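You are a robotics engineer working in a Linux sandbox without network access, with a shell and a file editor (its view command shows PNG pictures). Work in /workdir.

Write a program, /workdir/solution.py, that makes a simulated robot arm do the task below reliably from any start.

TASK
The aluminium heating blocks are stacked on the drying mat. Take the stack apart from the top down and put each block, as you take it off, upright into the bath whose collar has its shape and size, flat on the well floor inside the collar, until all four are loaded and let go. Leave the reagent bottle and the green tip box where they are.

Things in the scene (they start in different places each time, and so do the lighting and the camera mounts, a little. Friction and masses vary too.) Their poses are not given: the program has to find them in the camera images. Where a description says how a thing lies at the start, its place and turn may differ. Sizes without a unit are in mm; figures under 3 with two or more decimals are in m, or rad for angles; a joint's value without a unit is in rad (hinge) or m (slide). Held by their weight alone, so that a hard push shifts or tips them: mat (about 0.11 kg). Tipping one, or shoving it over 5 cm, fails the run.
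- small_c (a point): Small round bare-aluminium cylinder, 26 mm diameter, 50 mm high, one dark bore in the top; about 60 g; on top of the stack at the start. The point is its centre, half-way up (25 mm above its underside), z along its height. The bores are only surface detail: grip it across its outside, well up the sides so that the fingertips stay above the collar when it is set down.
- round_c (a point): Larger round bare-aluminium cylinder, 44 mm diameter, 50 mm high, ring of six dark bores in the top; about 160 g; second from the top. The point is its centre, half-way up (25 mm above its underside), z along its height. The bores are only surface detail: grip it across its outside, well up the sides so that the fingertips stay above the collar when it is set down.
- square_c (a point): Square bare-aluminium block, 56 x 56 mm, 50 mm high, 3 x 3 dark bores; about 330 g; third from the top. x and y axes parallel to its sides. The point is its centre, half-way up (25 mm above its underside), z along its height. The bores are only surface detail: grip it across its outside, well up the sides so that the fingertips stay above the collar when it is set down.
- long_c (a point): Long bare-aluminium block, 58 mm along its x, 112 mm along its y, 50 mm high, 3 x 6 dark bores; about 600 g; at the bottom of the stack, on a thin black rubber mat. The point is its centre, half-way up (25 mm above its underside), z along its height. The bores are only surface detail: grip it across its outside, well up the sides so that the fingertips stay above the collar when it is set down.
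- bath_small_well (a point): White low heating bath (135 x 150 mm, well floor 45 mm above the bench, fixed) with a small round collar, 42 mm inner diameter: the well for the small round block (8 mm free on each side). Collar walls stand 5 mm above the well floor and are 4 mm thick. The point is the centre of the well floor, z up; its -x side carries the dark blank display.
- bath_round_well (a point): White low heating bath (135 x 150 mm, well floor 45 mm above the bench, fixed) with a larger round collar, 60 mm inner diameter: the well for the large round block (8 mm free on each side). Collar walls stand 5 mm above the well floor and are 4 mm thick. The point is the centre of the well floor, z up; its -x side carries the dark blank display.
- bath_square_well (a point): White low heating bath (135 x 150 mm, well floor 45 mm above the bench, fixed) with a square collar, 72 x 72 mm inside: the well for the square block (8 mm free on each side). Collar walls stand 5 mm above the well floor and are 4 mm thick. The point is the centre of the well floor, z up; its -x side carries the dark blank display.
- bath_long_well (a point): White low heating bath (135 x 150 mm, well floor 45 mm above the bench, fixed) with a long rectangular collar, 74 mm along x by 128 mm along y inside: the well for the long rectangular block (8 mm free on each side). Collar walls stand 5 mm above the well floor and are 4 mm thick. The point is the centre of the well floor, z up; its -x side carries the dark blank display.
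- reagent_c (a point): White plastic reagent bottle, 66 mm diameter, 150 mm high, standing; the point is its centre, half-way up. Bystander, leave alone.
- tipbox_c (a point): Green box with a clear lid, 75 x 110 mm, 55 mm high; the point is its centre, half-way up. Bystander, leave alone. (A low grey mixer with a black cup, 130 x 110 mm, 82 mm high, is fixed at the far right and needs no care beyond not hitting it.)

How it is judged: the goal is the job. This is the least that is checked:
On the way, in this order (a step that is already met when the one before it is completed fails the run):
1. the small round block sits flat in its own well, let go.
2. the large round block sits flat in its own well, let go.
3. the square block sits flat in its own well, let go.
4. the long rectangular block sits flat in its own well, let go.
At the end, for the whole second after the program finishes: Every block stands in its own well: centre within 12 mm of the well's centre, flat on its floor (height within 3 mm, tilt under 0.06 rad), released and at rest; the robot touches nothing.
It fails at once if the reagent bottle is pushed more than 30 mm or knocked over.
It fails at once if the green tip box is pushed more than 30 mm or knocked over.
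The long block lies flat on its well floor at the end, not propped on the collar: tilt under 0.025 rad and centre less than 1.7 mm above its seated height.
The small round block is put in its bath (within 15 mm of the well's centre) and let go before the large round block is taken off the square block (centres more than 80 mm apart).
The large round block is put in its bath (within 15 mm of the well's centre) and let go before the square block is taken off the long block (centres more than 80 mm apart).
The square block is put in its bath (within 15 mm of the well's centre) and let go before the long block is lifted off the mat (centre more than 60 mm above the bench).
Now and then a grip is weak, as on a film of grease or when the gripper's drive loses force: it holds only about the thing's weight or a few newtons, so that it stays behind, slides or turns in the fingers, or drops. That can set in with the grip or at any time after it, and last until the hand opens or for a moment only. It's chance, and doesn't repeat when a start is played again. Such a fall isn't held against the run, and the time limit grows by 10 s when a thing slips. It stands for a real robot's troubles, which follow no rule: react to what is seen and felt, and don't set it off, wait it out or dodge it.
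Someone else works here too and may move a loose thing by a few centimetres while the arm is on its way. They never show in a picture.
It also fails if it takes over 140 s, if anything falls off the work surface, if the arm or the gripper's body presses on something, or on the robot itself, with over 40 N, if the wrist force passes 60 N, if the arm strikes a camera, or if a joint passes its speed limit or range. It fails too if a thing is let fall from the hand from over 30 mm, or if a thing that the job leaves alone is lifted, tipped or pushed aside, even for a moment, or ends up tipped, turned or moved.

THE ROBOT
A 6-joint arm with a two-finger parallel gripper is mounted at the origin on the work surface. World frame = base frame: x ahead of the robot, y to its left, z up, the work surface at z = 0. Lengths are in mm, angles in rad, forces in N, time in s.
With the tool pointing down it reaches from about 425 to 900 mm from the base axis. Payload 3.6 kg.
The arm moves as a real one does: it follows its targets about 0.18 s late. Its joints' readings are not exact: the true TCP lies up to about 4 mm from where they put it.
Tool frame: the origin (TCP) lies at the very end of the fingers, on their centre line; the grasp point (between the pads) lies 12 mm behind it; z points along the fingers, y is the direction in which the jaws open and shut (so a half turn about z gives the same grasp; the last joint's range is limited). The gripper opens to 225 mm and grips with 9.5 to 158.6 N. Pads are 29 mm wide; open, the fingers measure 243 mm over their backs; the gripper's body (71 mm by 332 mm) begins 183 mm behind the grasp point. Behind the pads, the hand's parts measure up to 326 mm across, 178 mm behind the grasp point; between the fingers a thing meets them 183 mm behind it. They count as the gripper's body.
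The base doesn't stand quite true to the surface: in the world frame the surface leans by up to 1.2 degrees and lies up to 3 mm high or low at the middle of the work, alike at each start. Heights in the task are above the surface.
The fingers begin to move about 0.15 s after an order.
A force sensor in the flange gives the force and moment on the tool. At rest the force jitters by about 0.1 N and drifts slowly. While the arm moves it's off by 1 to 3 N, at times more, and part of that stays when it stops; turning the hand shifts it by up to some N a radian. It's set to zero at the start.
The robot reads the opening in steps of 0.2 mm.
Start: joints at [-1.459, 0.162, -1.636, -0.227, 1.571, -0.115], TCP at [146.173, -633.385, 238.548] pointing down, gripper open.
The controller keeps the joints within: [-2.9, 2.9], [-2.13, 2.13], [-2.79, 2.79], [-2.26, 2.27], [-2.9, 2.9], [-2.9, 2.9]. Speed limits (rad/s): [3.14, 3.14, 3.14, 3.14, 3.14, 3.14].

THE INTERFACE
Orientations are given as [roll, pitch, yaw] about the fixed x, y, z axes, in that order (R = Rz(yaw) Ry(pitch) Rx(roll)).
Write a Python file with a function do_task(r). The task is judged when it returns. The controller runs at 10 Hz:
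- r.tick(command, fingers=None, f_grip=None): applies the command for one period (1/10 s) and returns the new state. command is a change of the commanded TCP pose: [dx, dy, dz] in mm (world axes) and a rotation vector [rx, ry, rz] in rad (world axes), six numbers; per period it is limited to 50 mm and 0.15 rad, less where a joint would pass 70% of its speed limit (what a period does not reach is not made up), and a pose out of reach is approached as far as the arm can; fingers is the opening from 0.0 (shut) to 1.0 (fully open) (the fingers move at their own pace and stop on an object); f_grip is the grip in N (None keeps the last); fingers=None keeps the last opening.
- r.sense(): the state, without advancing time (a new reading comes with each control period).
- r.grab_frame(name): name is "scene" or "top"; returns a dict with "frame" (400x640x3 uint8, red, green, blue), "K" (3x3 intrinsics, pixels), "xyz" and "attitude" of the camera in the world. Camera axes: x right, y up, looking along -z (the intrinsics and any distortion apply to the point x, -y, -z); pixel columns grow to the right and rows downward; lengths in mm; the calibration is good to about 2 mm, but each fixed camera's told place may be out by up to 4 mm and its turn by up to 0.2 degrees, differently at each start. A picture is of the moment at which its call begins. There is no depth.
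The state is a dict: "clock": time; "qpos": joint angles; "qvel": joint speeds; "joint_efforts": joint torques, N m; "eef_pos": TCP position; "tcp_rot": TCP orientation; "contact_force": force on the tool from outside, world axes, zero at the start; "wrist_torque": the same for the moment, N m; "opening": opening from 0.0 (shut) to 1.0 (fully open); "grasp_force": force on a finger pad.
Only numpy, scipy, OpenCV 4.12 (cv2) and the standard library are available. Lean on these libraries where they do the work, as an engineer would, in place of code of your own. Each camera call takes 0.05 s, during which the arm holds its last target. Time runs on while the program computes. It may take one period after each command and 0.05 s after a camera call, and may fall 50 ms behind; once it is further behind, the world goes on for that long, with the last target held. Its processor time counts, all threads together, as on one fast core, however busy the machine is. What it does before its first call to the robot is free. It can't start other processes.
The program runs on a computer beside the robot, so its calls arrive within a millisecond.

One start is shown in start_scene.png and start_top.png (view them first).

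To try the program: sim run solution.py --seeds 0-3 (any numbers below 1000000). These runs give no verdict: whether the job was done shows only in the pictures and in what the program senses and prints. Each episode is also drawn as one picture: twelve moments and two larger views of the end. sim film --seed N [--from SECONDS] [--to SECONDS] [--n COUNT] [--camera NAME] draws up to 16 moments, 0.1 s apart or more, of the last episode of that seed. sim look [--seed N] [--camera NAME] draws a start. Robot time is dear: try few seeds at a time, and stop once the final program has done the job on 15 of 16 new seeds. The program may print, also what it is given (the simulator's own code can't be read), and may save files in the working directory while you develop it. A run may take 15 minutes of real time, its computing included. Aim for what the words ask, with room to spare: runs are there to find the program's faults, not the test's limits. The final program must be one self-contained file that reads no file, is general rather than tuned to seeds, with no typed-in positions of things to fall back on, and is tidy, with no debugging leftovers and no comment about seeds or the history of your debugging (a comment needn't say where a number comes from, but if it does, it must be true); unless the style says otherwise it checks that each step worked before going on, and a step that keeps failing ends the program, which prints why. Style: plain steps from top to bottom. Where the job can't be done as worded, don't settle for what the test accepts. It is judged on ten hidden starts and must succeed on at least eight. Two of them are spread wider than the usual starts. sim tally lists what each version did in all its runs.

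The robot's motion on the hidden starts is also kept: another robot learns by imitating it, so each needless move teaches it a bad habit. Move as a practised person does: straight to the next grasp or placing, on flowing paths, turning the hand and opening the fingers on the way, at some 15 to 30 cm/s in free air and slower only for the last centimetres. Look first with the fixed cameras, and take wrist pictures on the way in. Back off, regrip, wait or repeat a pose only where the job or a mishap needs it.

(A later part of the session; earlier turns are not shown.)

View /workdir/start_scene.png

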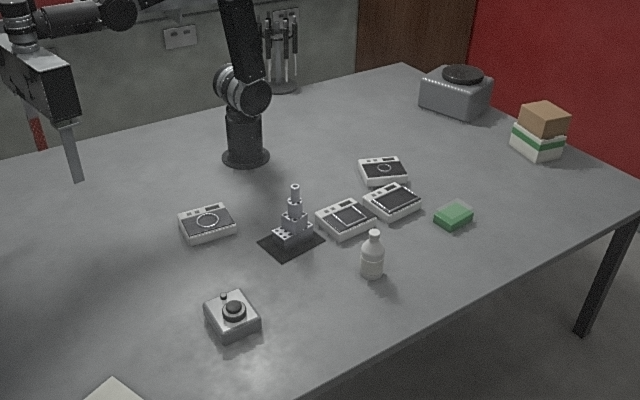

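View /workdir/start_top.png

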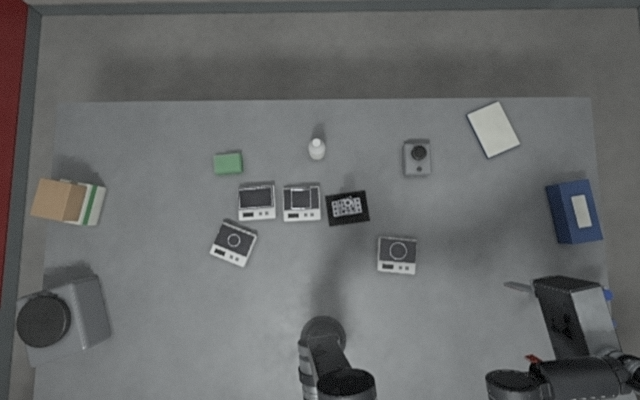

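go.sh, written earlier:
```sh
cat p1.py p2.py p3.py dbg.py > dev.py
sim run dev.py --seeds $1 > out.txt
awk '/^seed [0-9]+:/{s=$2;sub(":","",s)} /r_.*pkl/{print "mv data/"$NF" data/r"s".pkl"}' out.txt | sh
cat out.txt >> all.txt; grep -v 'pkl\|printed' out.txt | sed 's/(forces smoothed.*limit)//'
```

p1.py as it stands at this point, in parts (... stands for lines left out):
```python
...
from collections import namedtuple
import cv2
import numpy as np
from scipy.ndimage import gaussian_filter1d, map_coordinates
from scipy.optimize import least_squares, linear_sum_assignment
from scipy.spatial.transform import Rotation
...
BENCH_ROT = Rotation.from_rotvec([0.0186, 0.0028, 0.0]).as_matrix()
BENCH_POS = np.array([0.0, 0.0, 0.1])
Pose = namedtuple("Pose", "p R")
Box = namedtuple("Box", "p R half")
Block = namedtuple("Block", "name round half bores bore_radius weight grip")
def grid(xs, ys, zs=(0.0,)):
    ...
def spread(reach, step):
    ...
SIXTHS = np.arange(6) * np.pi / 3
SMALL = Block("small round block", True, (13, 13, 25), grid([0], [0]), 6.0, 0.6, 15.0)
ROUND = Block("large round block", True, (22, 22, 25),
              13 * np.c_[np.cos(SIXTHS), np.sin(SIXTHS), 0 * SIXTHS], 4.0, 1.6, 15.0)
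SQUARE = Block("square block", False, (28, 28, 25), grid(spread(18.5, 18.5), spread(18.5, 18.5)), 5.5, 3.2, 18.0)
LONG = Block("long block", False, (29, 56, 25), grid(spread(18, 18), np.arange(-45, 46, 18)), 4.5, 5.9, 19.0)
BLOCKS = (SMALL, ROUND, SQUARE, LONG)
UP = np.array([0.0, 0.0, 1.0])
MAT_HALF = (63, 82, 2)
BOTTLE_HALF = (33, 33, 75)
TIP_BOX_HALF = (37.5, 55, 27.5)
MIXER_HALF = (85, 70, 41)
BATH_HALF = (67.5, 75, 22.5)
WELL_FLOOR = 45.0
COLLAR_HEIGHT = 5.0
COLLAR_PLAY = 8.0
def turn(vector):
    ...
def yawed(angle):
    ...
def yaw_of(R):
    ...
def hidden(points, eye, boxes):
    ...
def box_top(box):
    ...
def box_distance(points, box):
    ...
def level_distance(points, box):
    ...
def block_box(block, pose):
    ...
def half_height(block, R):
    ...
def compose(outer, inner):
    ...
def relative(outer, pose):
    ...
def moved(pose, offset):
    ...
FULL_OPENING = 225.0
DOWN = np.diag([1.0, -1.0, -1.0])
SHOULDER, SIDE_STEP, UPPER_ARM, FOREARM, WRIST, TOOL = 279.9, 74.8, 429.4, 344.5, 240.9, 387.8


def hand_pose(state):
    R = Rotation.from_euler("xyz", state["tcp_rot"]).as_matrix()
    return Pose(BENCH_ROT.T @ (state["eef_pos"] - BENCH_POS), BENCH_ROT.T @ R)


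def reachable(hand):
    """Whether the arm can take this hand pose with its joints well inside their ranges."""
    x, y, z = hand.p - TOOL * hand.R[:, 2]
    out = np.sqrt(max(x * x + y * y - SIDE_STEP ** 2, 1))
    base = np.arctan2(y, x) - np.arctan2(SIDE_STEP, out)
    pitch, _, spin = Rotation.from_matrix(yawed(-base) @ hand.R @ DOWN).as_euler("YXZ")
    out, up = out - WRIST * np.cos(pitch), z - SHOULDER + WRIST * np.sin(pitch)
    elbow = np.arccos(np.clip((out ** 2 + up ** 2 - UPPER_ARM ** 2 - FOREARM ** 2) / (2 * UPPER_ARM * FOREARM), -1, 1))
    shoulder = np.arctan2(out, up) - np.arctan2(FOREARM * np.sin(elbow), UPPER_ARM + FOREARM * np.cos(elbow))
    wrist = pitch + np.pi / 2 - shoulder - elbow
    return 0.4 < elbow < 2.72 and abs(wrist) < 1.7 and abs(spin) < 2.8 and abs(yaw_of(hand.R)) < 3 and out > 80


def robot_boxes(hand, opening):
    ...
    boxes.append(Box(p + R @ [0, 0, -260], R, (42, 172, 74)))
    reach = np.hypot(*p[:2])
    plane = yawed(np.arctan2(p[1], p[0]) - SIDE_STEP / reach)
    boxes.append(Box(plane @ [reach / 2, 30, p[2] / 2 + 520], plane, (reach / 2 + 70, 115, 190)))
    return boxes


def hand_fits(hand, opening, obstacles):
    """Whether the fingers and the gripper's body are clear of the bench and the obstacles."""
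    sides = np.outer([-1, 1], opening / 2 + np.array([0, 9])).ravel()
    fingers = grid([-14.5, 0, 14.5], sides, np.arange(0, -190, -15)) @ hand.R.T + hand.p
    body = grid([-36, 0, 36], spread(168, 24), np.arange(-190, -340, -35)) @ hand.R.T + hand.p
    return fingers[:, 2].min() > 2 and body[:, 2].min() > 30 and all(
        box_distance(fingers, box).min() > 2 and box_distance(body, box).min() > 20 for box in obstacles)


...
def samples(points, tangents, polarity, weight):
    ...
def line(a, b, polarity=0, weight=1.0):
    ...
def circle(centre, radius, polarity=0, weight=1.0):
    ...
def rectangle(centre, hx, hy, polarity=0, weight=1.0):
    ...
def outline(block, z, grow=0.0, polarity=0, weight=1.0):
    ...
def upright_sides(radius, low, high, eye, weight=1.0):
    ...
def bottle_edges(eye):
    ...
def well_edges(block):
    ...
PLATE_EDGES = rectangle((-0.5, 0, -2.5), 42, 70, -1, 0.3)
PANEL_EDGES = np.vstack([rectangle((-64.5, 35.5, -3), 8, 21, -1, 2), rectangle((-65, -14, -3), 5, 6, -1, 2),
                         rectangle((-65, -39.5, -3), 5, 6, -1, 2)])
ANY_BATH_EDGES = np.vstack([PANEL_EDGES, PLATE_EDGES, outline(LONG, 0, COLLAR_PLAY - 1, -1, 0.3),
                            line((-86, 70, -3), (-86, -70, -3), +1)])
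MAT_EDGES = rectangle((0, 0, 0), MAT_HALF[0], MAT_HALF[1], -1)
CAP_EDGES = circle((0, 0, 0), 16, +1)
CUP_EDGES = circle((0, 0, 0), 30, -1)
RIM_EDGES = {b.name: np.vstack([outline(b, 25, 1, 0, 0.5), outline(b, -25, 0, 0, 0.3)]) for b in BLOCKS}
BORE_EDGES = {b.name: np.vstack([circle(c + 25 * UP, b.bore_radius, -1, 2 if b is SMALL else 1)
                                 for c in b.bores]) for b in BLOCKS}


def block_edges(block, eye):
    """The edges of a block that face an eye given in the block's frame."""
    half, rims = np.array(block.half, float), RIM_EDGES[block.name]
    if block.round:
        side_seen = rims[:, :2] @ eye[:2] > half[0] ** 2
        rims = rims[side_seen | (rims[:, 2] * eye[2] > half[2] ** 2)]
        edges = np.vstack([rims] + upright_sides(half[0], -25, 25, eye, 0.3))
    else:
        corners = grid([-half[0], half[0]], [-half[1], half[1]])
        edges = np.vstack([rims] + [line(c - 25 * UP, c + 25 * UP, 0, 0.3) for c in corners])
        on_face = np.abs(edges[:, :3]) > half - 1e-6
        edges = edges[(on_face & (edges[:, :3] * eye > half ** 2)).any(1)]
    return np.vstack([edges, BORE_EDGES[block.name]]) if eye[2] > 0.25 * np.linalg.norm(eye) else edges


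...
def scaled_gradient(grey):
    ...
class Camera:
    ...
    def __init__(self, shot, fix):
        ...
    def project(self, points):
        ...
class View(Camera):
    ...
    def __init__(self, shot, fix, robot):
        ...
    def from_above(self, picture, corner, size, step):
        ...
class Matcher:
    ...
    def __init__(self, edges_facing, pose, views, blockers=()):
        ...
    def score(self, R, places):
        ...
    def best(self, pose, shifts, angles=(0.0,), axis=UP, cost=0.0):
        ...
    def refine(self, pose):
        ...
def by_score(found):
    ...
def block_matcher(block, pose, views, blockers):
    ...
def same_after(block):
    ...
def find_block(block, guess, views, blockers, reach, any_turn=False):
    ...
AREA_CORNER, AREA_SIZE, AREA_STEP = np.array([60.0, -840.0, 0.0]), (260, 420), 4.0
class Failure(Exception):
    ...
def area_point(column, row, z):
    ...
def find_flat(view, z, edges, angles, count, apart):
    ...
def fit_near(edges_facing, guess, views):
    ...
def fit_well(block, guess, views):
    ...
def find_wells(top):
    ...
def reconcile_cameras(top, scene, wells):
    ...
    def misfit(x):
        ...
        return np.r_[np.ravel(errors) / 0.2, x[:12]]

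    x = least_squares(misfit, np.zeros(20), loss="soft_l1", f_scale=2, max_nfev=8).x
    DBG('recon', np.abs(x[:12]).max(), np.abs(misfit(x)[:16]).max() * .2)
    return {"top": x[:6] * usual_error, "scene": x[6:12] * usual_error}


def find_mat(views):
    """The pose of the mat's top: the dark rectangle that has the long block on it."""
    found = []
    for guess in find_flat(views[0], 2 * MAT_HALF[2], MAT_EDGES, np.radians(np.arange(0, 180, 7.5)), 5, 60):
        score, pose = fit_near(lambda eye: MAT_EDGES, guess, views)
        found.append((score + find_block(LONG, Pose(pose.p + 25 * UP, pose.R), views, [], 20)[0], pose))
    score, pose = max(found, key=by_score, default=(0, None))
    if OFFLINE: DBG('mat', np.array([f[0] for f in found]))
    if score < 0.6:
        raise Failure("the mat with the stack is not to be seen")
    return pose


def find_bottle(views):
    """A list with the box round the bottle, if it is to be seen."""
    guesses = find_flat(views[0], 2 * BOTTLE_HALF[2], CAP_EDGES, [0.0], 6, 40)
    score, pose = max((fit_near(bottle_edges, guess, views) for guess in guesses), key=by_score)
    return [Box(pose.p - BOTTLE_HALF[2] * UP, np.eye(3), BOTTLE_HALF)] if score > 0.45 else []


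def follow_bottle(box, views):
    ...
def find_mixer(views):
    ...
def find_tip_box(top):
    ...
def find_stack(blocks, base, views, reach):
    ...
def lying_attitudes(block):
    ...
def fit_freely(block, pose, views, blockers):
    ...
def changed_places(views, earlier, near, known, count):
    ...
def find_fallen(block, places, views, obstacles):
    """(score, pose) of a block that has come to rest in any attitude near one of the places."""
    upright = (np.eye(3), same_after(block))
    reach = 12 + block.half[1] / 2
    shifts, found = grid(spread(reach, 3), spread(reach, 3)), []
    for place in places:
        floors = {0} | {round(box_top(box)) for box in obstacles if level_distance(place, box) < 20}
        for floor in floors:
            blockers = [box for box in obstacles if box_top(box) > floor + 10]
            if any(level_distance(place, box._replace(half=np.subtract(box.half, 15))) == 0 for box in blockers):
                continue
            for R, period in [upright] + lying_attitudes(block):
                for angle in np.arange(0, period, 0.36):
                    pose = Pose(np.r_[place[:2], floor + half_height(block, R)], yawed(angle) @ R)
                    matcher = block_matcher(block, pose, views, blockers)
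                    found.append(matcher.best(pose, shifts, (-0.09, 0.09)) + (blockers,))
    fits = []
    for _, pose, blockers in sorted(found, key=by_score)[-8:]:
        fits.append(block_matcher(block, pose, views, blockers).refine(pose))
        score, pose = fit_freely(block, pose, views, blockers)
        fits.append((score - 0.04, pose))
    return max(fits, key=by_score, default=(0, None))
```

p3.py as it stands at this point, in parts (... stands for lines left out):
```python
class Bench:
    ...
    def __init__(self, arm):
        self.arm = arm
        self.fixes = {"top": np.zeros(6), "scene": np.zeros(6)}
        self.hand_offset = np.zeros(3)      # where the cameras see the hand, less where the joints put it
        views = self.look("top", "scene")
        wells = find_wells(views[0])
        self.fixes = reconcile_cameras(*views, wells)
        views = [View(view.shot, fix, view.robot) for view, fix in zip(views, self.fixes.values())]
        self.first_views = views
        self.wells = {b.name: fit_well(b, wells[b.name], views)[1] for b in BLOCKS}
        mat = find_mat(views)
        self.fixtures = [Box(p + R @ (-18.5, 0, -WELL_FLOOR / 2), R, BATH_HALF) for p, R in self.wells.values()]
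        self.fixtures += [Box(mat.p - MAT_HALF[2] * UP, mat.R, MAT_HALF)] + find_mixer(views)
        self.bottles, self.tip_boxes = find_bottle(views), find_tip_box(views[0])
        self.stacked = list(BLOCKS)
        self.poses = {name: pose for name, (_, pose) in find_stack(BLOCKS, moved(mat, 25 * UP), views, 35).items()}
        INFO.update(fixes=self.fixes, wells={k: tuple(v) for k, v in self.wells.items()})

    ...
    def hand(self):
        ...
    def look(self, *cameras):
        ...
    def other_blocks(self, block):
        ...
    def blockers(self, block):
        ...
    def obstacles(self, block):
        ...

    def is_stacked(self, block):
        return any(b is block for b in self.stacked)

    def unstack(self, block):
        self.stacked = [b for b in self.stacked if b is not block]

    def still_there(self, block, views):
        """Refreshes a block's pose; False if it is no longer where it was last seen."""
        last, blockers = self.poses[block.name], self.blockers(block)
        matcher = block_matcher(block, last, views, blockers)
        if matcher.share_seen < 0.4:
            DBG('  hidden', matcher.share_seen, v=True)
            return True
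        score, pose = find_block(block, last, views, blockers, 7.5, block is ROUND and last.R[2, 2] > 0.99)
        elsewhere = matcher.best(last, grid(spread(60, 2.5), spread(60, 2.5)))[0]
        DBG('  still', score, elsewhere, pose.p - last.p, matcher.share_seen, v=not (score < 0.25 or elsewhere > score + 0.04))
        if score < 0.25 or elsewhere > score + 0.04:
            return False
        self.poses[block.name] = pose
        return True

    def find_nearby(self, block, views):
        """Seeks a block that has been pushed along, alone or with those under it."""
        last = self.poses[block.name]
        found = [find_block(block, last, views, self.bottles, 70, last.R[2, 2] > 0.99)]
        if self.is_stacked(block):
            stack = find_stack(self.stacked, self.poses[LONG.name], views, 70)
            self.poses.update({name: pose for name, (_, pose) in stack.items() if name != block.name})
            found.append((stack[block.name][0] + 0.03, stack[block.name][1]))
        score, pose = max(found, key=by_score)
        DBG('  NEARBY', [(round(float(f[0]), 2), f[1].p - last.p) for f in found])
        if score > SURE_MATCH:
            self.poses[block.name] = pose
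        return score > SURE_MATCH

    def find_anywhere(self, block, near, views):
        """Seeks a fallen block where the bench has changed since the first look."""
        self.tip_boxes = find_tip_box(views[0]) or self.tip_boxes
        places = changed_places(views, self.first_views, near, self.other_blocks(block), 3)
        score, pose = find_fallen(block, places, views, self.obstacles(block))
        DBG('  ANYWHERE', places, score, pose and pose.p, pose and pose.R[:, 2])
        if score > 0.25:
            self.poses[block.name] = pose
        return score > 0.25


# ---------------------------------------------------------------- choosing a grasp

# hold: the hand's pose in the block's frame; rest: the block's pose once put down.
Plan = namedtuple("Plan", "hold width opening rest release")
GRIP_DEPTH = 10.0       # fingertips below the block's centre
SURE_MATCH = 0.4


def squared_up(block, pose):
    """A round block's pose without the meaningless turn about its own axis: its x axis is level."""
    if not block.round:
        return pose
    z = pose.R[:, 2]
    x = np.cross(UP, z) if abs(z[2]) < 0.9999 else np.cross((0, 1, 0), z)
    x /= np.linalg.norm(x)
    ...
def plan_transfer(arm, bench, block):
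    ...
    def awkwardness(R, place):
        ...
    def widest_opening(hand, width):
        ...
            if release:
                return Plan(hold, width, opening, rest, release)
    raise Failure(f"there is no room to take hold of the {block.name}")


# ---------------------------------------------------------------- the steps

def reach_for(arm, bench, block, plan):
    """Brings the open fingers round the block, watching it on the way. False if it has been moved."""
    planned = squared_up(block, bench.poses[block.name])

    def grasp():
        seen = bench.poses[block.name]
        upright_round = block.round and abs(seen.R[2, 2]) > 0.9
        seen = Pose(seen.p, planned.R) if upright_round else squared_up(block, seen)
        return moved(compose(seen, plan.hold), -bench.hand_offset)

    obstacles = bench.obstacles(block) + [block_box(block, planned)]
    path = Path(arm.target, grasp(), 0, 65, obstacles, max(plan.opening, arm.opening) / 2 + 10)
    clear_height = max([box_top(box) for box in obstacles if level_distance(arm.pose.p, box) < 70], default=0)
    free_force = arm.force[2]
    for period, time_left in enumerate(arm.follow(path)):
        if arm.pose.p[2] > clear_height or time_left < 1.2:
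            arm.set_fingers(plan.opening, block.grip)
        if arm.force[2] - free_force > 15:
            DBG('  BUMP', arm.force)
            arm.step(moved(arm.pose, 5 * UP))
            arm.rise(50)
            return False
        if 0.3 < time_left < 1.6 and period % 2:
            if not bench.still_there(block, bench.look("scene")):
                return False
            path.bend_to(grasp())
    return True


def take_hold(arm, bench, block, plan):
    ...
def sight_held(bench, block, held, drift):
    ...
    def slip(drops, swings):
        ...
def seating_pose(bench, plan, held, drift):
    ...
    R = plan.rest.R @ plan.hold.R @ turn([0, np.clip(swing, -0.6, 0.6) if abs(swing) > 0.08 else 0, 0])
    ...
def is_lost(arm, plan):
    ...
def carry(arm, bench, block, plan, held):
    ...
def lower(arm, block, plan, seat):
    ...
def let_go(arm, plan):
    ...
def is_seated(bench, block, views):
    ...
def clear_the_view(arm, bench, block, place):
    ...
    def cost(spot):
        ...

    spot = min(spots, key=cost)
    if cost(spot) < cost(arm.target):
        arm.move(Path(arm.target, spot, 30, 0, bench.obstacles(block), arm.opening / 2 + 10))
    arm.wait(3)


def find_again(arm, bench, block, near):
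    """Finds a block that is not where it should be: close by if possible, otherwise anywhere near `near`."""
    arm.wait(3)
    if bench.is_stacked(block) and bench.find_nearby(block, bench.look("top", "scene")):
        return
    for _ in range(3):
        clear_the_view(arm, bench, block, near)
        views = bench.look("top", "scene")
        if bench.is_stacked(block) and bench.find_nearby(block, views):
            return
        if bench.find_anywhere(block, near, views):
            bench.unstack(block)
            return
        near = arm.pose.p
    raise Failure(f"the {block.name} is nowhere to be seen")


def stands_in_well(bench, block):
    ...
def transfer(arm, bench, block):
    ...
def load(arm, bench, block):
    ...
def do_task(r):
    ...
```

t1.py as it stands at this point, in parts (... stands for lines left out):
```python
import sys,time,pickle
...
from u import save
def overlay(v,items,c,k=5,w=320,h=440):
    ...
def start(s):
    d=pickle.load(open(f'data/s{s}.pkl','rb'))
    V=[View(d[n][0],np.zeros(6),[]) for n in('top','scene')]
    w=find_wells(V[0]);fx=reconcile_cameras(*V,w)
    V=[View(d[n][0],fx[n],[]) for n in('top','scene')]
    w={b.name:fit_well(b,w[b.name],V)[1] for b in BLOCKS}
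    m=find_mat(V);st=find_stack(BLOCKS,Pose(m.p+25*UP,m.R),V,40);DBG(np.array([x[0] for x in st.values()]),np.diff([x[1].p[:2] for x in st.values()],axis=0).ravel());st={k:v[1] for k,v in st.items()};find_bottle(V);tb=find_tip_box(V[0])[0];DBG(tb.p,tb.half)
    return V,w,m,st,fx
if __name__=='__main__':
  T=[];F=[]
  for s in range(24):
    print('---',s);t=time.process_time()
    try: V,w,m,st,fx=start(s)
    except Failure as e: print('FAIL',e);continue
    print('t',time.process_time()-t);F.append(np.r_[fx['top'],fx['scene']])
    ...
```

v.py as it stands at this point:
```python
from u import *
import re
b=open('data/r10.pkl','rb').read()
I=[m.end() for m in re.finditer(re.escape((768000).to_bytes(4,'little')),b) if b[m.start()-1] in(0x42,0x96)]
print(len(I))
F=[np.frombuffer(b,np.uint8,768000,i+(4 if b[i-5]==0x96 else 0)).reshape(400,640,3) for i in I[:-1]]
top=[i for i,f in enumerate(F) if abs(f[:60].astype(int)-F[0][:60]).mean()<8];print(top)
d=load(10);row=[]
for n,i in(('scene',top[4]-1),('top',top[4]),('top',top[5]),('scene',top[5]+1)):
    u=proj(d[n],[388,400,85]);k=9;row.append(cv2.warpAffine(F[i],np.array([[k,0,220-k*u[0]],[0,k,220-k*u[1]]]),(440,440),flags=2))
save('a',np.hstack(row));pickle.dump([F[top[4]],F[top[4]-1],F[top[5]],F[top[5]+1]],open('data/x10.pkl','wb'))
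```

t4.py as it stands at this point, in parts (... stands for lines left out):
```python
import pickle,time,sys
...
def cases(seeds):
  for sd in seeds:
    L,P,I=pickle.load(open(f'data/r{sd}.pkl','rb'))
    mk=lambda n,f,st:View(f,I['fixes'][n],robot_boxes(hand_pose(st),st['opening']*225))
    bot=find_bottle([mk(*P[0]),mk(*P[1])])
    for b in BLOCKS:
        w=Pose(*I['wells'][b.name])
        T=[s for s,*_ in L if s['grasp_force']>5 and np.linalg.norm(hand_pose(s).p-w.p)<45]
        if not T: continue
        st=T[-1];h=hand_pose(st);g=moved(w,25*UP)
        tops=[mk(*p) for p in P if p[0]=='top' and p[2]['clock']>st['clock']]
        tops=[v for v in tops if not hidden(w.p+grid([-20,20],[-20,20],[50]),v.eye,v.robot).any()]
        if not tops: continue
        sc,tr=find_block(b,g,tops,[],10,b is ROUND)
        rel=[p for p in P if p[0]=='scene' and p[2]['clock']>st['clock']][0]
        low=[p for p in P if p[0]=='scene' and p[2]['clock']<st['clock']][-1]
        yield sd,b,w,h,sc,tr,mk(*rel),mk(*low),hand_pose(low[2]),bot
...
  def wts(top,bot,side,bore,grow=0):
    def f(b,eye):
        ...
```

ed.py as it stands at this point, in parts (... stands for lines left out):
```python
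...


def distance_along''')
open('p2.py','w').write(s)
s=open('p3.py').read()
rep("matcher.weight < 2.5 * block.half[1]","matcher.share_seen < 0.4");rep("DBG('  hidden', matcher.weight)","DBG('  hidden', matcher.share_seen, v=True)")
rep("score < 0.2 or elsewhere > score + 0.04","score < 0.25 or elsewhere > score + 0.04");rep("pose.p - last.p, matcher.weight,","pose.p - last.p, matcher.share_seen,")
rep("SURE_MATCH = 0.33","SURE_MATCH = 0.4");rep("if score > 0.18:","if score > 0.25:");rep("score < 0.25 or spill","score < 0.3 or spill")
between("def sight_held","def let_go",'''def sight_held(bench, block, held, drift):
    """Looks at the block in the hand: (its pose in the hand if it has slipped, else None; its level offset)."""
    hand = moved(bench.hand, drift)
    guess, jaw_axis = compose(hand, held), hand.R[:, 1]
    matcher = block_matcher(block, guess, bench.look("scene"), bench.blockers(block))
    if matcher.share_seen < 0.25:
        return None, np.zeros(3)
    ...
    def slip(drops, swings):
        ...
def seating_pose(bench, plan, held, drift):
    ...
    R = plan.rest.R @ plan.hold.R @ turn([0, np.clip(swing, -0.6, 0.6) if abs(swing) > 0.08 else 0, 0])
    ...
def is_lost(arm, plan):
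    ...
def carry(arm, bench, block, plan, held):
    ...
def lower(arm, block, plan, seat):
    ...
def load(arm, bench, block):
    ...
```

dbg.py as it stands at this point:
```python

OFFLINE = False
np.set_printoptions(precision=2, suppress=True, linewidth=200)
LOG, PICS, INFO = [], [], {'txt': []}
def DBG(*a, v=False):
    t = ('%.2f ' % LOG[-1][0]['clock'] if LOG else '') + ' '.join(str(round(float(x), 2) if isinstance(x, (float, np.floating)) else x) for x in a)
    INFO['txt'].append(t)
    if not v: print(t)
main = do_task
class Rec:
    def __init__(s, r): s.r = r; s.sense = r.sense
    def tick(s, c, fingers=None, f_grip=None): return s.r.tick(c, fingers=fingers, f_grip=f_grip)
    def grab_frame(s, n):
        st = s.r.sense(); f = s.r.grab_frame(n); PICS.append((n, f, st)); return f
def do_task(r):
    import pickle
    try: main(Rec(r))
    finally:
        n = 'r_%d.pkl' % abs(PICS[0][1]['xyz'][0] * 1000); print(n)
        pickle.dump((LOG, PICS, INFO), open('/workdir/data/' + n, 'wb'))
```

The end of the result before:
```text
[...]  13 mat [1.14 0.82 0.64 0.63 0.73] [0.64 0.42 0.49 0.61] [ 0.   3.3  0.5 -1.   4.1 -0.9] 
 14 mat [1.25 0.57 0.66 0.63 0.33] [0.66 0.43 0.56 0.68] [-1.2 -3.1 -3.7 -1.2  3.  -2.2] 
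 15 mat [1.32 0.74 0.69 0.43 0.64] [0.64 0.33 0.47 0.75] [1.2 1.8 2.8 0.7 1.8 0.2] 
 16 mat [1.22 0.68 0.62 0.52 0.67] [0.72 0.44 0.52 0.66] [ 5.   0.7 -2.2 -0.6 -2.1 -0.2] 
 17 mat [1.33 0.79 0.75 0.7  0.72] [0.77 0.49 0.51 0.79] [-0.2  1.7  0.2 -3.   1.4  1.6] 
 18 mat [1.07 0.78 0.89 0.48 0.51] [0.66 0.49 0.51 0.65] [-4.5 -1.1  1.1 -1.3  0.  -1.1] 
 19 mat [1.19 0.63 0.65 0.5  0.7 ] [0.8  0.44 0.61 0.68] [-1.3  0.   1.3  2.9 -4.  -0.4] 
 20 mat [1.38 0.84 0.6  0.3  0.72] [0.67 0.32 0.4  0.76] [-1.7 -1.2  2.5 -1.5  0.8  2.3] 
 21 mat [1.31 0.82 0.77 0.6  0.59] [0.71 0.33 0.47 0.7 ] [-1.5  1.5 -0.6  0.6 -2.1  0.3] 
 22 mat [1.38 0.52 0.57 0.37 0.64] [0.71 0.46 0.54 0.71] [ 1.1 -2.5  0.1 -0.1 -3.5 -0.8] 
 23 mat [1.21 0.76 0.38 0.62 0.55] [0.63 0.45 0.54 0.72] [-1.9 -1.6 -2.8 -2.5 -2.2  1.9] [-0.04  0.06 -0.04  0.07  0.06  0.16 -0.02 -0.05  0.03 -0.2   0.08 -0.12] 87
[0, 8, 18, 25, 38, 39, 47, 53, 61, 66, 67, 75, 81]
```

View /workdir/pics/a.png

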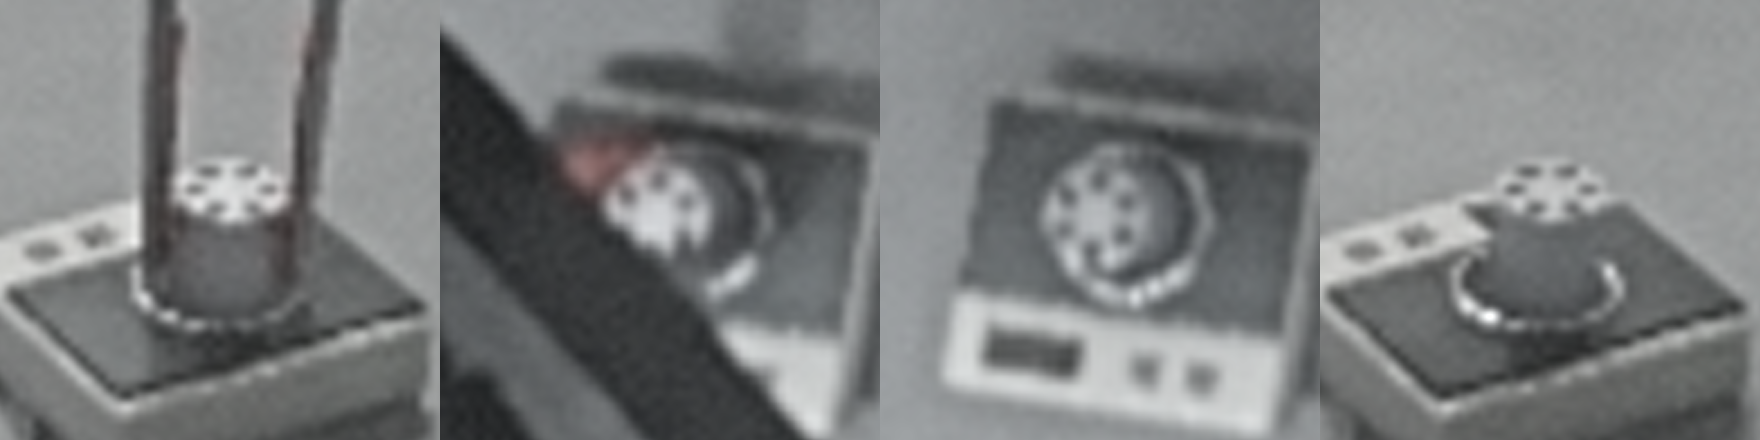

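```bash
cd /workdir; cat > ed.py <<'E'
exec(open('edlib.py').read())
between("def reachable","def hand_fits",'''def joint_angles(hand):
    """The base, shoulder, elbow, wrist and last joint's angles for a pose of the hand."""
    x, y, z = hand.p - TOOL * hand.R[:, 2]
    out = np.sqrt(max(x * x + y * y - SIDE_STEP ** 2, 1))
    base = np.arctan2(y, x) - np.arctan2(SIDE_STEP, out)
    pitch, _, spin = Rotation.from_matrix(yawed(-base) @ hand.R @ DOWN).as_euler("YXZ")
    out, up = out - WRIST * np.cos(pitch), z - SHOULDER + WRIST * np.sin(pitch)
    bend = np.arccos(np.clip((out ** 2 + up ** 2 - UPPER_ARM ** 2 - FOREARM ** 2) / (2 * UPPER_ARM * FOREARM), -1, 1))
    shoulder = np.arctan2(out, up) - np.arctan2(FOREARM * np.sin(bend), UPPER_ARM + FOREARM * np.cos(bend))
    return base, shoulder, -bend, pitch + np.pi / 2 - shoulder - bend, -spin


def reachable(hand):
    _, shoulder, elbow, wrist, last = joint_angles(hand)
    return shoulder > -0.8 and -2.72 < elbow < -0.4 and abs(wrist) < 1.7 and abs(last) < 2.8 and abs(yaw_of(hand.R)) < 3


def robot_boxes(hand, opening):
    """Boxes round the fingers, the gripper's body, the flange and the arm's three links."""
    p, R = hand
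    boxes = [Box(p + R @ [0, side * (opening / 2 + 4.5), -95], R, (17.5, 7, 98)) for side in (-1, 1)]
    boxes += [Box(p + R @ [0, 0, -255], R, (42, 172, 69)), Box(p + R @ [0, 0, -380], R, (48, 48, 70))]
    base, shoulder, elbow, wrist, _ = joint_angles(hand)
    joint, lean = SHOULDER * UP, 0.0
    for angle, length, side, half in ((shoulder, UPPER_ARM, 0, 70), (-elbow, FOREARM, 0, 70), (wrist, WRIST, SIDE_STEP, 50)):
        lean += angle
        R = yawed(base) @ turn([0, lean, 0])
        boxes.append(Box(joint + R @ [0, side, length / 2], R, (55, half, length / 2 + 50)))
        joint = joint + length * R[:, 2]
    return boxes


''')
between("def find_mat","def find_bottle",'''def find_mat(views, wells):
    """The pose of the mat's top: the dark rectangle that is no bath and has the long block on it."""
    found = []
    for guess in find_flat(views[0], 2 * MAT_HALF[2], MAT_EDGES, np.radians(np.arange(0, 180, 7.5)), 7, 80):
        if all(np.linalg.norm((guess.p - well.p)[:2]) > 90 for well in wells):
            score, pose = fit_near(lambda eye: MAT_EDGES, guess, views)
            upper_blocks = Box(pose.p + 100 * UP, pose.R, (28, 28, 50))
            found.append((score + find_block(LONG, moved(pose, 25 * UP), views, [upper_blocks], 25)[0], pose))
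    score, pose = max(found, key=by_score, default=(0, None))
    if OFFLINE: DBG('mat', np.array([f[0] for f in found]))
    if score < 0.7:
        raise Failure("the mat with the stack is not to be seen")
    return pose


''')
open('p1.py','w').write(s)
s=open('p3.py').read();rep("find_mat(views)","find_mat(views, self.wells.values())");open('p3.py','w').write(s)
s=open('t1.py').read();rep("find_mat(V)","find_mat(V,w.values())");open('t1.py','w').write(s)
E
python3 ed.py; cat > t6.py <<'E'
exec(open('t1.py').read().split("if __name__")[0])
V,w,m,st,fx=start(10);X=pickle.load(open('data/x10.pkl','rb'));g=moved(w[ROUND.name],25*UP);print(g.p,[x.p for x in w.values()])
for i,f in enumerate(X):
    v=View(dict(V[i%2].shot,frame=f),list(fx.values())[i%2],[]);sc,p=find_block(ROUND,g,[v],[],15,True);print(sc,p.p-g.p,yaw_of(p.R))
for v in V: print([(fit_well(b,w[b.name],[v])[1].p-w[b.name].p)[:2] for b in BLOCKS])
L,P,I=pickle.load(open('data/r13.pkl','rb'));T=[]
for n,f,s in [p for p in P if p[0]=='top'][:9]:
    v=View(f,I['fixes'][n],robot_boxes(hand_pose(s),s['opening']*225));im=f['frame'].copy()
    for b in v.robot: cv2.polylines(im,[cv2.convexHull(v.project(grid(*[[-1,1]]*3)*b.half@b.R.T+b.p).astype('int32'))],True,(0,255,0))
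    T.append(im)
save('a',np.vstack([np.hstack(T[i:i+3]) for i in(0,3,6)]))
E
python3 t6.py
```

View /workdir/pics/a.png

```text
baths [0.98 0.97 0.88 0.9  0.67 0.64] [1.01 0.97 0.99 1.02] [0.35 0.51 0.33 0.18]
recon 0.62 0.11
mat [1.46 0.7 ]
[0.76 0.53 0.59 0.69] [-0.8  2.6  1.3  2.6  2.  -0.5]
[624.6  458.09  27.5 ] [37.58 57.5  27.5 ]
[386.6 399.7  70. ] [array([464.5, 126.1,  45. ]), array([386.6, 399.7,  45. ]), array([598.8, -40.3,  45. ]), array([633.4, 245.8,  45. ])]
0.3042956811313618 [4.3 0.3 0. ] -0.07203292519943295
0.27922678556128944 [2.1 1.7 0. ] -0.02203292519943297
0.5403970232174832 [3.8 0.5 0. ] -0.07203292519943295
0.30533277299562217 [2.5 1.5 0. ] -0.042032925199432976
[array([-0.5,  0. ]), array([0. , 0.2]), array([ 0.2, -0.3]), array([ 0.3, -0.4])]
[array([0.2, 0.2]), array([ 0.2, -0.5]), array([0. , 0.2]), array([-0.5,  0.3])]
```

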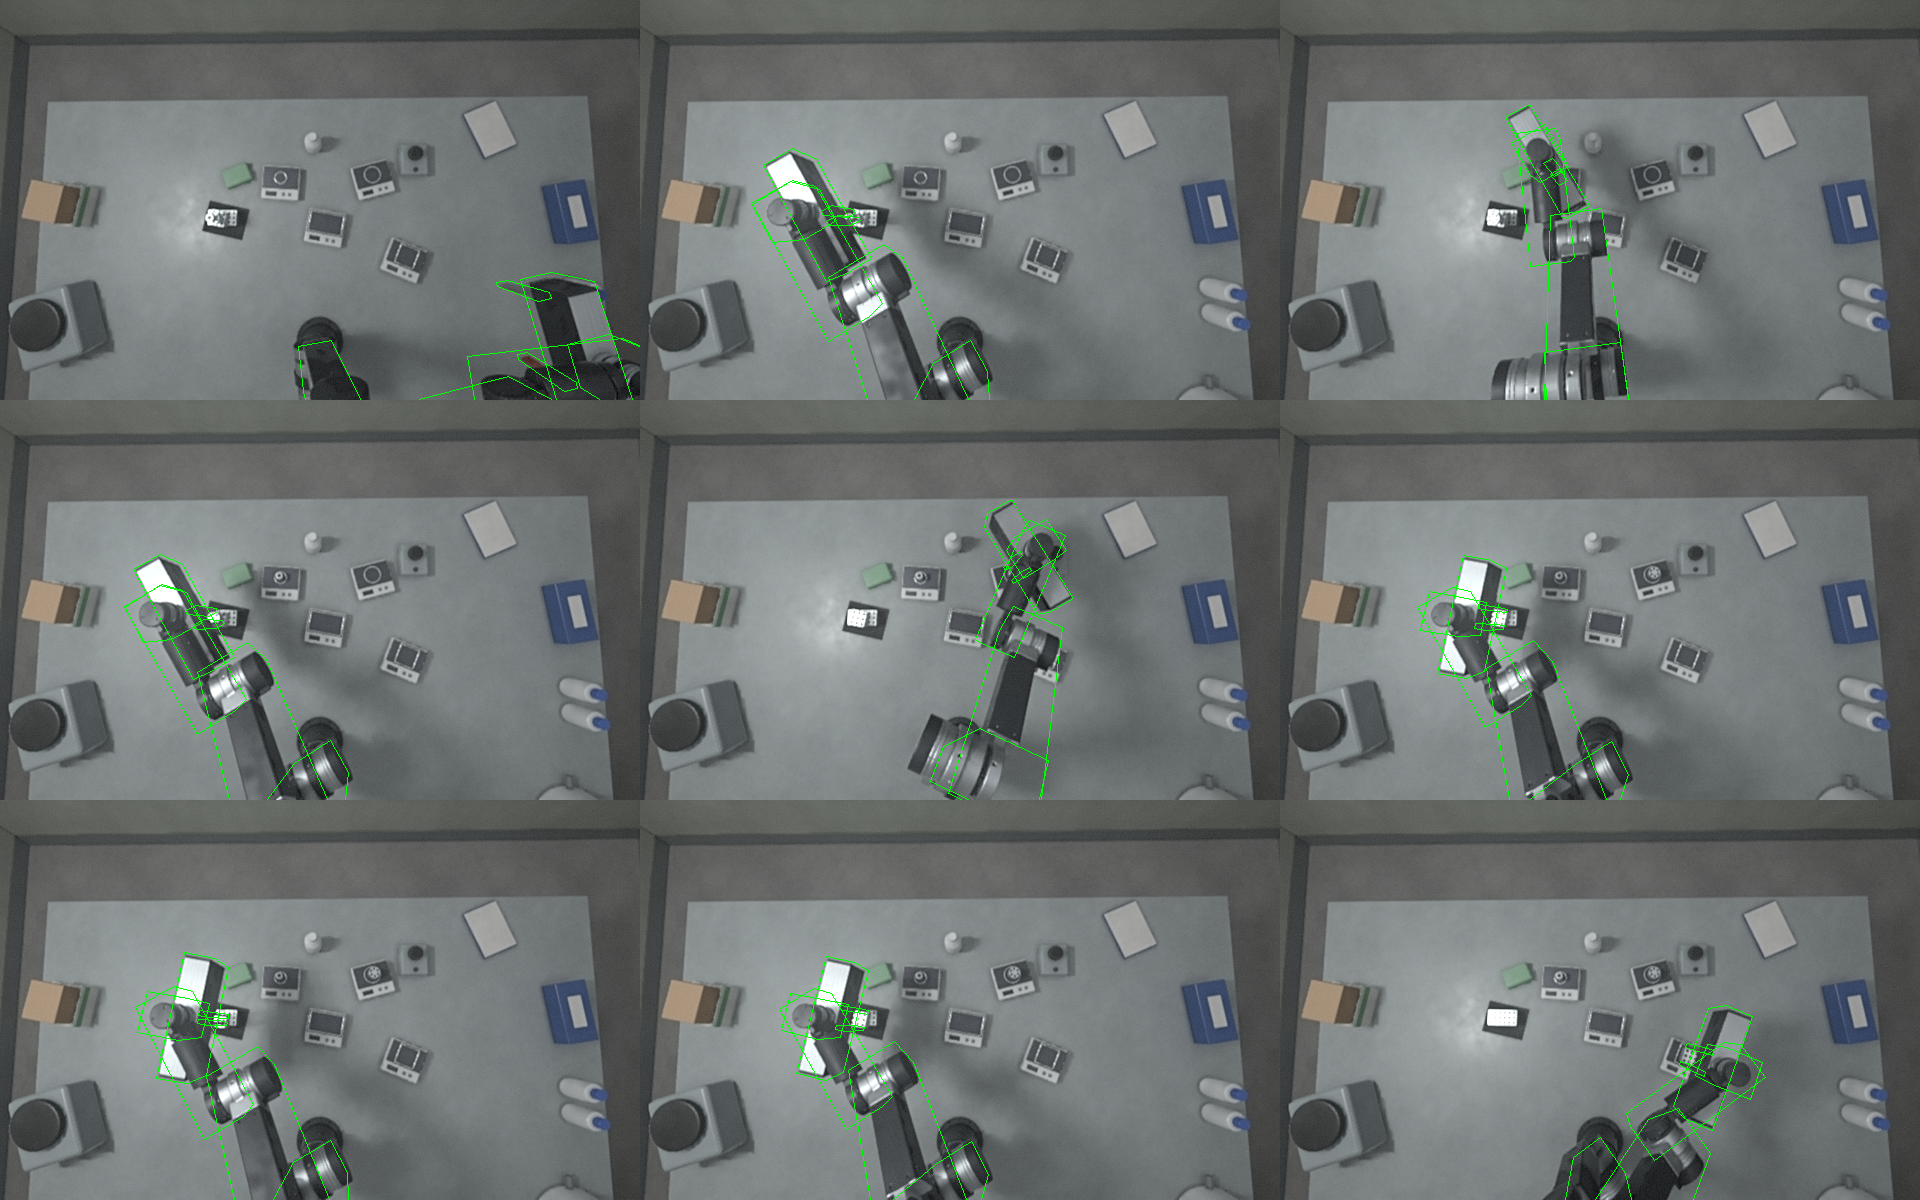

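```bash
cd /workdir; cat > ed.py <<'E'
exec(open('edlib.py').read())
between("BORE_EDGES = ","def block_edges",'''

def bore_edges(block, eye):
    """The bores' rims, drawn out along a slanting line of sight as the picture's blur draws them out."""
    ring = circle(25 * UP, block.bore_radius, -1, 2 if block is SMALL else 1)
    away = eye[:2] / np.linalg.norm(eye[:2])
    stretch = np.eye(2) + np.outer(away, away) * np.clip(KK[0] * np.linalg.norm(eye) / eye[2] / block.bore_radius - 1, 0, 0.8)
    ring[:, :2], ring[:, 3:5] = ring[:, :2] @ stretch, ring[:, 3:5] @ stretch
    ring[:, 3:5] /= np.linalg.norm(ring[:, 3:5], axis=1, keepdims=True)
    return np.vstack([ring + np.pad(centre, (0, 5)) for centre in block.bores])

KK = [3.3]

''')
rep("BORE_EDGES[block.name]]","bore_edges(block, eye)]")
rep("np.vstack([ring + np.pad(centre, (0, 5)) for centre in block.bores])","np.vstack(ring + np.pad(block.bores, ((0, 0), (0, 5)))[:, None])")
rep("""        score, pose = fit_freely(block, pose, views, blockers)
        fits.append((score - 0.04, pose))
""","""        score, free = fit_freely(block, pose, views, blockers)
        propped = free.R[2] @ pose.R[2] < np.cos(0.22) or abs(free.p[2] - pose.p[2]) > 4
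        fits.append((score - (0.05 if propped else 0.15), free))
""")
open('p1.py','w').write(s)
E
python3 ed.py; cat > t7.py <<'E'
exec(open('t4.py').read().split("if __name__")[0])
C=list(cases([0,1,2,3,4,7,8,9,11,12,13]));F={}
for sd in {c[0] for c in C}:
    L,P,I=pickle.load(open(f'data/r{sd}.pkl','rb'));F[sd]=View(P[1][1],I['fixes']['scene'],[])
for k in(0,2.7,3.3,4,4.6):
    KK[0]=k;print(k)
    for B in BLOCKS[:3]:
        R=[]
        for sd,b,w,h,sc,tr,rel,low,hl,bot in C:
            if b is B:
                s,p=find_block(b,moved(w,25*UP),[rel],bot,15,b is ROUND);R.append([s,find_block(b,moved(w,25*UP),[F[sd]],bot,15,b is ROUND)[0],*(p.p-tr.p)[:2]])
        R=np.array(R);print('  ',B.name,'true min/mean %.2f %.2f empty max %.2f'%(R[:,0].min(),R[:,0].mean(),R[:,1].max()),R[:,2:].mean(0),R[:,2:].std(0))
E
python3 t7.py; python3 t6.py | sed -n 7,10p
```

```text
0
   small round block true min/mean 0.52 0.60 empty max 0.48 [-0.3   0.26] [1.02 0.95]
   large round block true min/mean 0.36 0.53 empty max 0.28 [-0.86  0.31] [0.73 0.49]
   square block true min/mean 0.33 0.55 empty max 0.33 [0.05 0.43] [0.51 1.02]
2.7
   small round block true min/mean 0.52 0.60 empty max 0.48 [-0.3   0.26] [1.02 0.95]
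   large round block true min/mean 0.36 0.54 empty max 0.28 [-0.8   0.25] [0.71 0.51]
   square block true min/mean 0.33 0.55 empty max 0.33 [0.05 0.43] [0.51 1.02]
3.3
   small round block true min/mean 0.52 0.60 empty max 0.48 [-0.32  0.25] [1.03 0.93]
   large round block true min/mean 0.35 0.53 empty max 0.29 [-0.77  0.15] [0.72 0.65]
   square block true min/mean 0.34 0.55 empty max 0.33 [-0.08  0.56] [0.57 0.88]
4
   small round block true min/mean 0.53 0.60 empty max 0.48 [-0.23  0.23] [1.   0.94]
   large round block true min/mean 0.32 0.51 empty max 0.29 [-0.81  0.21] [0.75 0.63]
   square block true min/mean 0.34 0.54 empty max 0.34 [0.   0.49] [0.48 0.91]
4.6
   small round block true min/mean 0.52 0.60 empty max 0.48 [-0.8   0.31] [2.12 0.87]
   large round block true min/mean 0.32 0.47 empty max 0.29 [-0.8   0.24] [0.76 0.64]
   square block true min/mean 0.33 0.52 empty max 0.34 [-0.04  0.47] [0.55 0.96]
0.3042956811313618 [4.3 0.3 0. ] -0.07203292519943295
0.27889055919757705 [2.  1.2 0. ] -0.06953292519943298
0.5403970232174832 [3.8 0.5 0. ] -0.07203292519943295
0.32311596568431067 [2.3 1.6 0. ] -0.06203292519943297
```

```bash
cd /workdir; cat > ed.py <<'E'
exec(open('edlib.py').read())
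between("\n\ndef bore_edges","def block_edges",'''BORE_EDGES = {b.name: np.vstack([circle(c + 25 * UP, b.bore_radius, -1, 2 if b is SMALL else 1)
                                 for c in b.bores]) for b in BLOCKS}


''')
rep("bore_edges(block, eye)]","BORE_EDGES[block.name]]")
open('p1.py','w').write(s)
s=open('p3.py').read()
between("    def still_there","# -------",'''    def still_there(self, block, views):
        """Refreshes a block's pose; False if it is no longer where it was last seen."""
        last, blockers = self.poses[block.name], self.blockers(block)
        matcher = block_matcher(block, last, views, blockers)
        if matcher.share_seen < 0.4:
            return True
        if not self.is_stacked(block):
            DBG('  loose', matcher.refine(last)[0], self.loose_score, matcher.share_seen, v=True)
            return matcher.share_seen < 0.8 or matcher.refine(last)[0] > 0.55 * self.loose_score
        score, pose = find_block(block, last, views, blockers, 7.5, block is ROUND)
        elsewhere = matcher.best(last, grid(spread(60, 2.5), spread(60, 2.5)))[0]
        DBG('  still', score, elsewhere, pose.p - last.p, matcher.share_seen, v=not (score < 0.2 or elsewhere > score + 0.05))
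        if score < 0.2 or elsewhere > score + 0.05:
            return False
        self.poses[block.name] = pose
        return True

    def find_on_stack(self, block, views):
        """Seeks the stack's top block again after it, or the whole stack, has been pushed along."""
        last = self.poses[block.name]
        stack = find_stack(self.stacked, self.poses[LONG.name], views, 70)
        self.poses.update({name: pose for name, (score, pose) in stack.items() if name != block.name})
        score, pose = stack[block.name]
        if block is not SMALL:
            score, pose = max((score, pose), find_block(block, pose, views, self.bottles, 45, True), key=by_score)
        DBG('  ON STACK', score, pose.p - last.p, np.array([f[0] for f in stack.values()]))
        if score < (0.45 if block is SMALL else 0.35):
            return False
        self.poses[block.name] = pose
        return True

    def find_anywhere(self, block, near, views):
        """Seeks a block where it last stood and wherever the bench has changed since the first look."""
        self.unstack(block)
        if self.stacked:
            stack = find_stack(self.stacked, self.poses[LONG.name], views, 60)
            self.poses.update({name: pose for name, (score, pose) in stack.items() if score > 0.3})
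        self.tip_boxes = find_tip_box(views[0]) or self.tip_boxes
        self.bottles = [follow_bottle(box, views) for box in self.bottles]
        places = changed_places(views, self.first_views, near, self.other_blocks(block), 3)
        score, pose = find_fallen(block, places + [self.poses[block.name].p], views, self.obstacles(block))
        DBG('  ANYWHERE', np.array(places).round().tolist(), score, pose and pose.p, pose and pose.R[:, 2])
        if score < 0.25:
            return False
        self.poses[block.name] = pose
        self.loose_score = block_matcher(block, pose, views[1:], self.blockers(block)).refine(pose)[0]
        return True


''')
rep("SURE_MATCH = 0.4\n","");rep("score < 0.3 or spill","score < 0.2 or spill")
rep("        self.stacked = list(BLOCKS)\n","        self.stacked = list(BLOCKS)\n        self.loose_score = 0.0              # how well the last fallen block showed in the scene camera\n")
between("def find_again","def do_task",'''def find_again(arm, bench, block, mishap):
    """Finds a block after a mishap: on the stack if it may still be there, else with the arm out of the way."""
    arm.wait(2)
    if mishap.maybe_on_stack and bench.is_stacked(block) and bench.find_on_stack(block, bench.look("top", "scene")):
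        return
    near = mishap.place
    for _ in range(3):
        clear_the_view(arm, bench, block, near)
        if bench.find_anywhere(block, near, bench.look("top", "scene")):
            return
        near = arm.pose.p
    raise Failure(f"the {block.name} is nowhere to be seen")


def stands_in_well(bench, block):
    pose, well = bench.poses[block.name], bench.wells[block.name]
    return (pose.R[2, 2] > 0.9999 and np.linalg.norm(pose.p - well.p - 25 * UP) < 12
            and is_seated(bench, block, bench.look("top", "scene"), COLLAR_PLAY - 1.5))


def transfer(arm, bench, block):
    """One try at taking a block to its well. Returns None if it is seated, else the mishap."""
    plan = plan_transfer(arm, bench, block)
    source = bench.poses[block.name].p
    if not reach_for(arm, bench, block, plan):
        return Mishap("is not where it was", source, True)

    held = take_hold(arm, bench, block, plan)
    if held is None:
        arm.set_fingers(max(plan.opening, arm.opening + 15))
        arm.wait(4)
        arm.rise(60)
        return Mishap("is not between the fingers", source, False)

    seat = carry(arm, bench, block, plan, held)
    if seat is None or not lower(arm, block, plan, seat):
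        arm.set_fingers(plan.opening)
        return Mishap("has slipped from the fingers", arm.pose.p, np.linalg.norm((arm.pose.p - source)[:2]) < 60)

    let_go(arm, plan)
    bench.unstack(block)
    bench.poses[block.name] = plan.rest
    if plan.rest.R[2, 2] < 0.9 or not is_seated(bench, block, bench.look("scene", "top"), COLLAR_PLAY):
        arm.rise(60)
        return Mishap("is not yet in its well", plan.rest.p, False)
    return None


def load(arm, bench, block):
    """Takes one block to its well, starting over after a mishap."""
    for tries in range(7):
        mishap = transfer(arm, bench, block)
        if mishap is None:
            return
        print(f"The {block.name} {mishap.what}.")
        find_again(arm, bench, block, mishap._replace(maybe_on_stack=mishap.maybe_on_stack and tries < 3))
        if stands_in_well(bench, block):
            return
    raise Failure(f"the {block.name} could not be seated in its well")


''')
rep("def reach_for(",'Mishap = namedtuple("Mishap", "what place maybe_on_stack")\n\n\ndef reach_for(')
open('p3.py','w').write(s)
s=open('dbg.py').read()
rep("    def tick(s, c, fingers=None, f_grip=None): return s.r.tick(c, fingers=fingers, f_grip=f_grip)","""    n = 0; until = -1; done = set()
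    def tick(s, c, fingers=None, f_grip=None):
        st = s.r.sense(); s.n = s.n + 1 if st['grasp_force'] > 5 else 0
        w = round(st['opening'] * 225 / 2) * 2
        if s.n and s.n == DROP.get(w) and w not in s.done: s.done.add(w); s.until = st['clock'] + .25; s.op = st['opening'] + .03; DBG('INJECT DROP')
        return s.r.tick(c, fingers=s.op if st['clock'] < s.until else fingers, f_grip=f_grip)""")
rep("main = do_task","""main = do_task
import os
DROP, SHIFT = {}, {}
if os.path.exists('/workdir/inject.txt'): exec(open('/workdir/inject.txt').read())
if SHIFT:
    _pt = plan_transfer
    def plan_transfer(arm, bench, block):
        if block.name[:2] in SHIFT:
            d, a, whole = SHIFT.pop(block.name[:2]); DBG('INJECT SHIFT', d)
            for b in bench.stacked if whole else [block]: bench.poses[b.name] = Pose(bench.poses[b.name].p + d, yawed(a) @ bench.poses[b.name].R)
        return _pt(arm, bench, block)""")
rep("pickle.dump((LOG, PICS, INFO)","keep = [p for i, p in enumerate(PICS) if len(PICS) < 84 or 'top' in [q[0] for q in PICS[max(i - 1, 0):i + 2]]][:84]\n        pickle.dump((LOG, keep, INFO)")
open('dbg.py','w').write(s)
E
python3 ed.py; echo "SHIFT={'sm':([25,-25,0],.2,1),'la':([-30,-20,0],.3,1),'sq':([0,19,0],0,0),'lo':([2,36,0],0,1)}" > inject.txt; sh go.sh 14-15; echo "DROP={26:14,44:14}" > inject.txt;  sh go.sh 16-17
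```

```text
seed 14: stopped at 9.17 s: the program stopped with an error, or used up its computing time (9.17 s, 1.38 s of it while the program computed)
  peaks : {'wrist_N': 9.63, 'joint_speed': 0.35}
    Traceback (most recent call last):
      File "/workdir/dev.py", line 1173, in do_task
        try: main(Rec(r))
             ~~~~^^^^^^^^
      File "/workdir/dev.py", line 1136, in do_task
        load(arm, bench, block)
        ~~~~^^^^^^^^^^^^^^^^^^^
      File "/workdir/dev.py", line 1121, in load
        mishap = transfer(arm, bench, block)
      File "/workdir/dev.py", line 1112, in transfer
        if plan.rest.R[2, 2] < 0.9 or not is_seated(bench, block, bench.look("scene", "top"), COLLAR_PLAY):
                                          ~~~~~~~~~^^^^^^^^^^^^^^^^^^^^^^^^^^^^^^^^^^^^^^^^^^^^^^^^^^^^^^^
    TypeError: is_seated() takes 3 positional arguments but 4 were given
    recon 0.49 0.14
    INJECT SHIFT [25, -25, 0]
    2.14   still 0.13 0.6 [3.  7.7 0. ] 1.0
    The small round block is not where it was.
    2.39   ON STACK 0.66 [-25.   24.8   0. ] [0.66 0.44 0.55 0.68]
    5.17   grip 25.68 0.65 [-0.35  0.35 -0.  ] [-0.   -0.   -0.79]
    6.62   held 0.41 [-1.8 -0.6  0. ] 0.4 [-2.83 -0.   -3.  ] 0.52
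    7.62   drift [-1.5  1.5  0. ]
    8.88   touch 0.68 [-0.25  0.12  0.38  6.32]
seed 15: stopped at 8.92 s: the program stopped with an error, or used up its computing time (8.92 s, 1.38 s of it while the program computed)
  peaks : {'wrist_N': 6.02, 'joint_speed': 0.16}
    Traceback (most recent call last):
      File "/workdir/dev.py", line 1173, in do_task
        try: main(Rec(r))
             ~~~~^^^^^^^^
      File "/workdir/dev.py", line 1136, in do_task
        load(arm, bench, block)
        ~~~~^^^^^^^^^^^^^^^^^^^
      File "/workdir/dev.py", line 1121, in load
        mishap = transfer(arm, bench, block)
      File "/workdir/dev.py", line 1112, in transfer
        if plan.rest.R[2, 2] < 0.9 or not is_seated(bench, block, bench.look("scene", "top"), COLLAR_PLAY):
                                          ~~~~~~~~~^^^^^^^^^^^^^^^^^^^^^^^^^^^^^^^^^^^^^^^^^^^^^^^^^^^^^^^
    TypeError: is_seated() takes 3 positional arguments but 4 were given
    recon 0.39 0.1
    INJECT SHIFT [25, -25, 0]
    2.54   still 0.12 0.61 [-9. -4.  0.] 1.0
    The small round block is not where it was.
    2.79   ON STACK 0.67 [-25.1  25.4   0. ] [0.67 0.32 0.43 0.68]
    5.67   grip 25.68 0.61 [0.35 1.77 0.  ] [-0.   -0.   -0.79]
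    7.88   drift [-1.2  1.5  0. ]
    8.62   touch -0.02 [-0.39 -0.68 -0.52  5.58]
seed 14 drawn, picture: /workdir/pics/film_41_14.png
seed 15 drawn, picture: /workdir/pics/film_41_15.png
2 run
seed 16: ran (10.24 s, 1.74 s of it while the program computed)
  peaks : {'wrist_N': 5.97, 'joint_speed': 0.14}
    recon 1.13 0.15
    3.94   grip 25.68 0.42 [-2.12  2.83 -0.  ] [-0.   -0.   -0.79]
    5.44 INJECT DROP
    The small round block has slipped from the fingers.
    7.99   ANYWHERE [[544.0, -236.0, 70.0], [520.0, -206.0, 25.0], [550.0, -272.0, 70.0]] 0.47 [ 496.06 -444.14  116.4 ] [ 0.78 -0.56 -0.3 ]
    Stopped: there is no room to take hold of the small round block.
seed 17: stopped at 16.90 s: the program stopped with an error, or used up its computing time (16.9 s, 1.6 s of it while the program computed)
  peaks : {'wrist_N': 11.73, 'joint_speed': 0.42}
    Traceback (most recent call last):
      File "/workdir/dev.py", line 1173, in do_task
        try: main(Rec(r))
             ~~~~^^^^^^^^
      File "/workdir/dev.py", line 1136, in do_task
        load(arm, bench, block)
        ~~~~^^^^^^^^^^^^^^^^^^^
      File "/workdir/dev.py", line 1121, in load
        mishap = transfer(arm, bench, block)
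      File "/workdir/dev.py", line 1112, in transfer
        if plan.rest.R[2, 2] < 0.9 or not is_seated(bench, block, bench.look("scene", "top"), COLLAR_PLAY):
                                          ~~~~~~~~~^^^^^^^^^^^^^^^^^^^^^^^^^^^^^^^^^^^^^^^^^^^^^^^^^^^^^^^
    TypeError: is_seated() takes 3 positional arguments but 4 were given
    recon 1.29 0.08
    4.78   grip 25.68 0.75 [0.71 2.83 0.  ] [ 0.   -0.   -0.79]
    6.38 INJECT DROP
    The small round block has slipped from the fingers.
    8.98   ANYWHERE [[395.0, -396.0, 70.0], [359.0, -408.0, 25.0], [23.0, -18.0, 70.0]] 0.48 [ 384.11 -393.58   58.  ] [-0.72 -0.69  0.  ]
    13.00   grip 25.88 0.3 [ 1.92 -5.71  1.91] [-0.   -0.79  0.77]
    15.85   drift [-1.5  0.6  0. ]
    16.60   touch 4.73 [ 3.04  3.82  3.45 10.83]
seed 16 drawn, picture: /workdir/pics/film_43_16.png
seed 17 drawn, picture: /workdir/pics/film_43_17.png
2 run
```

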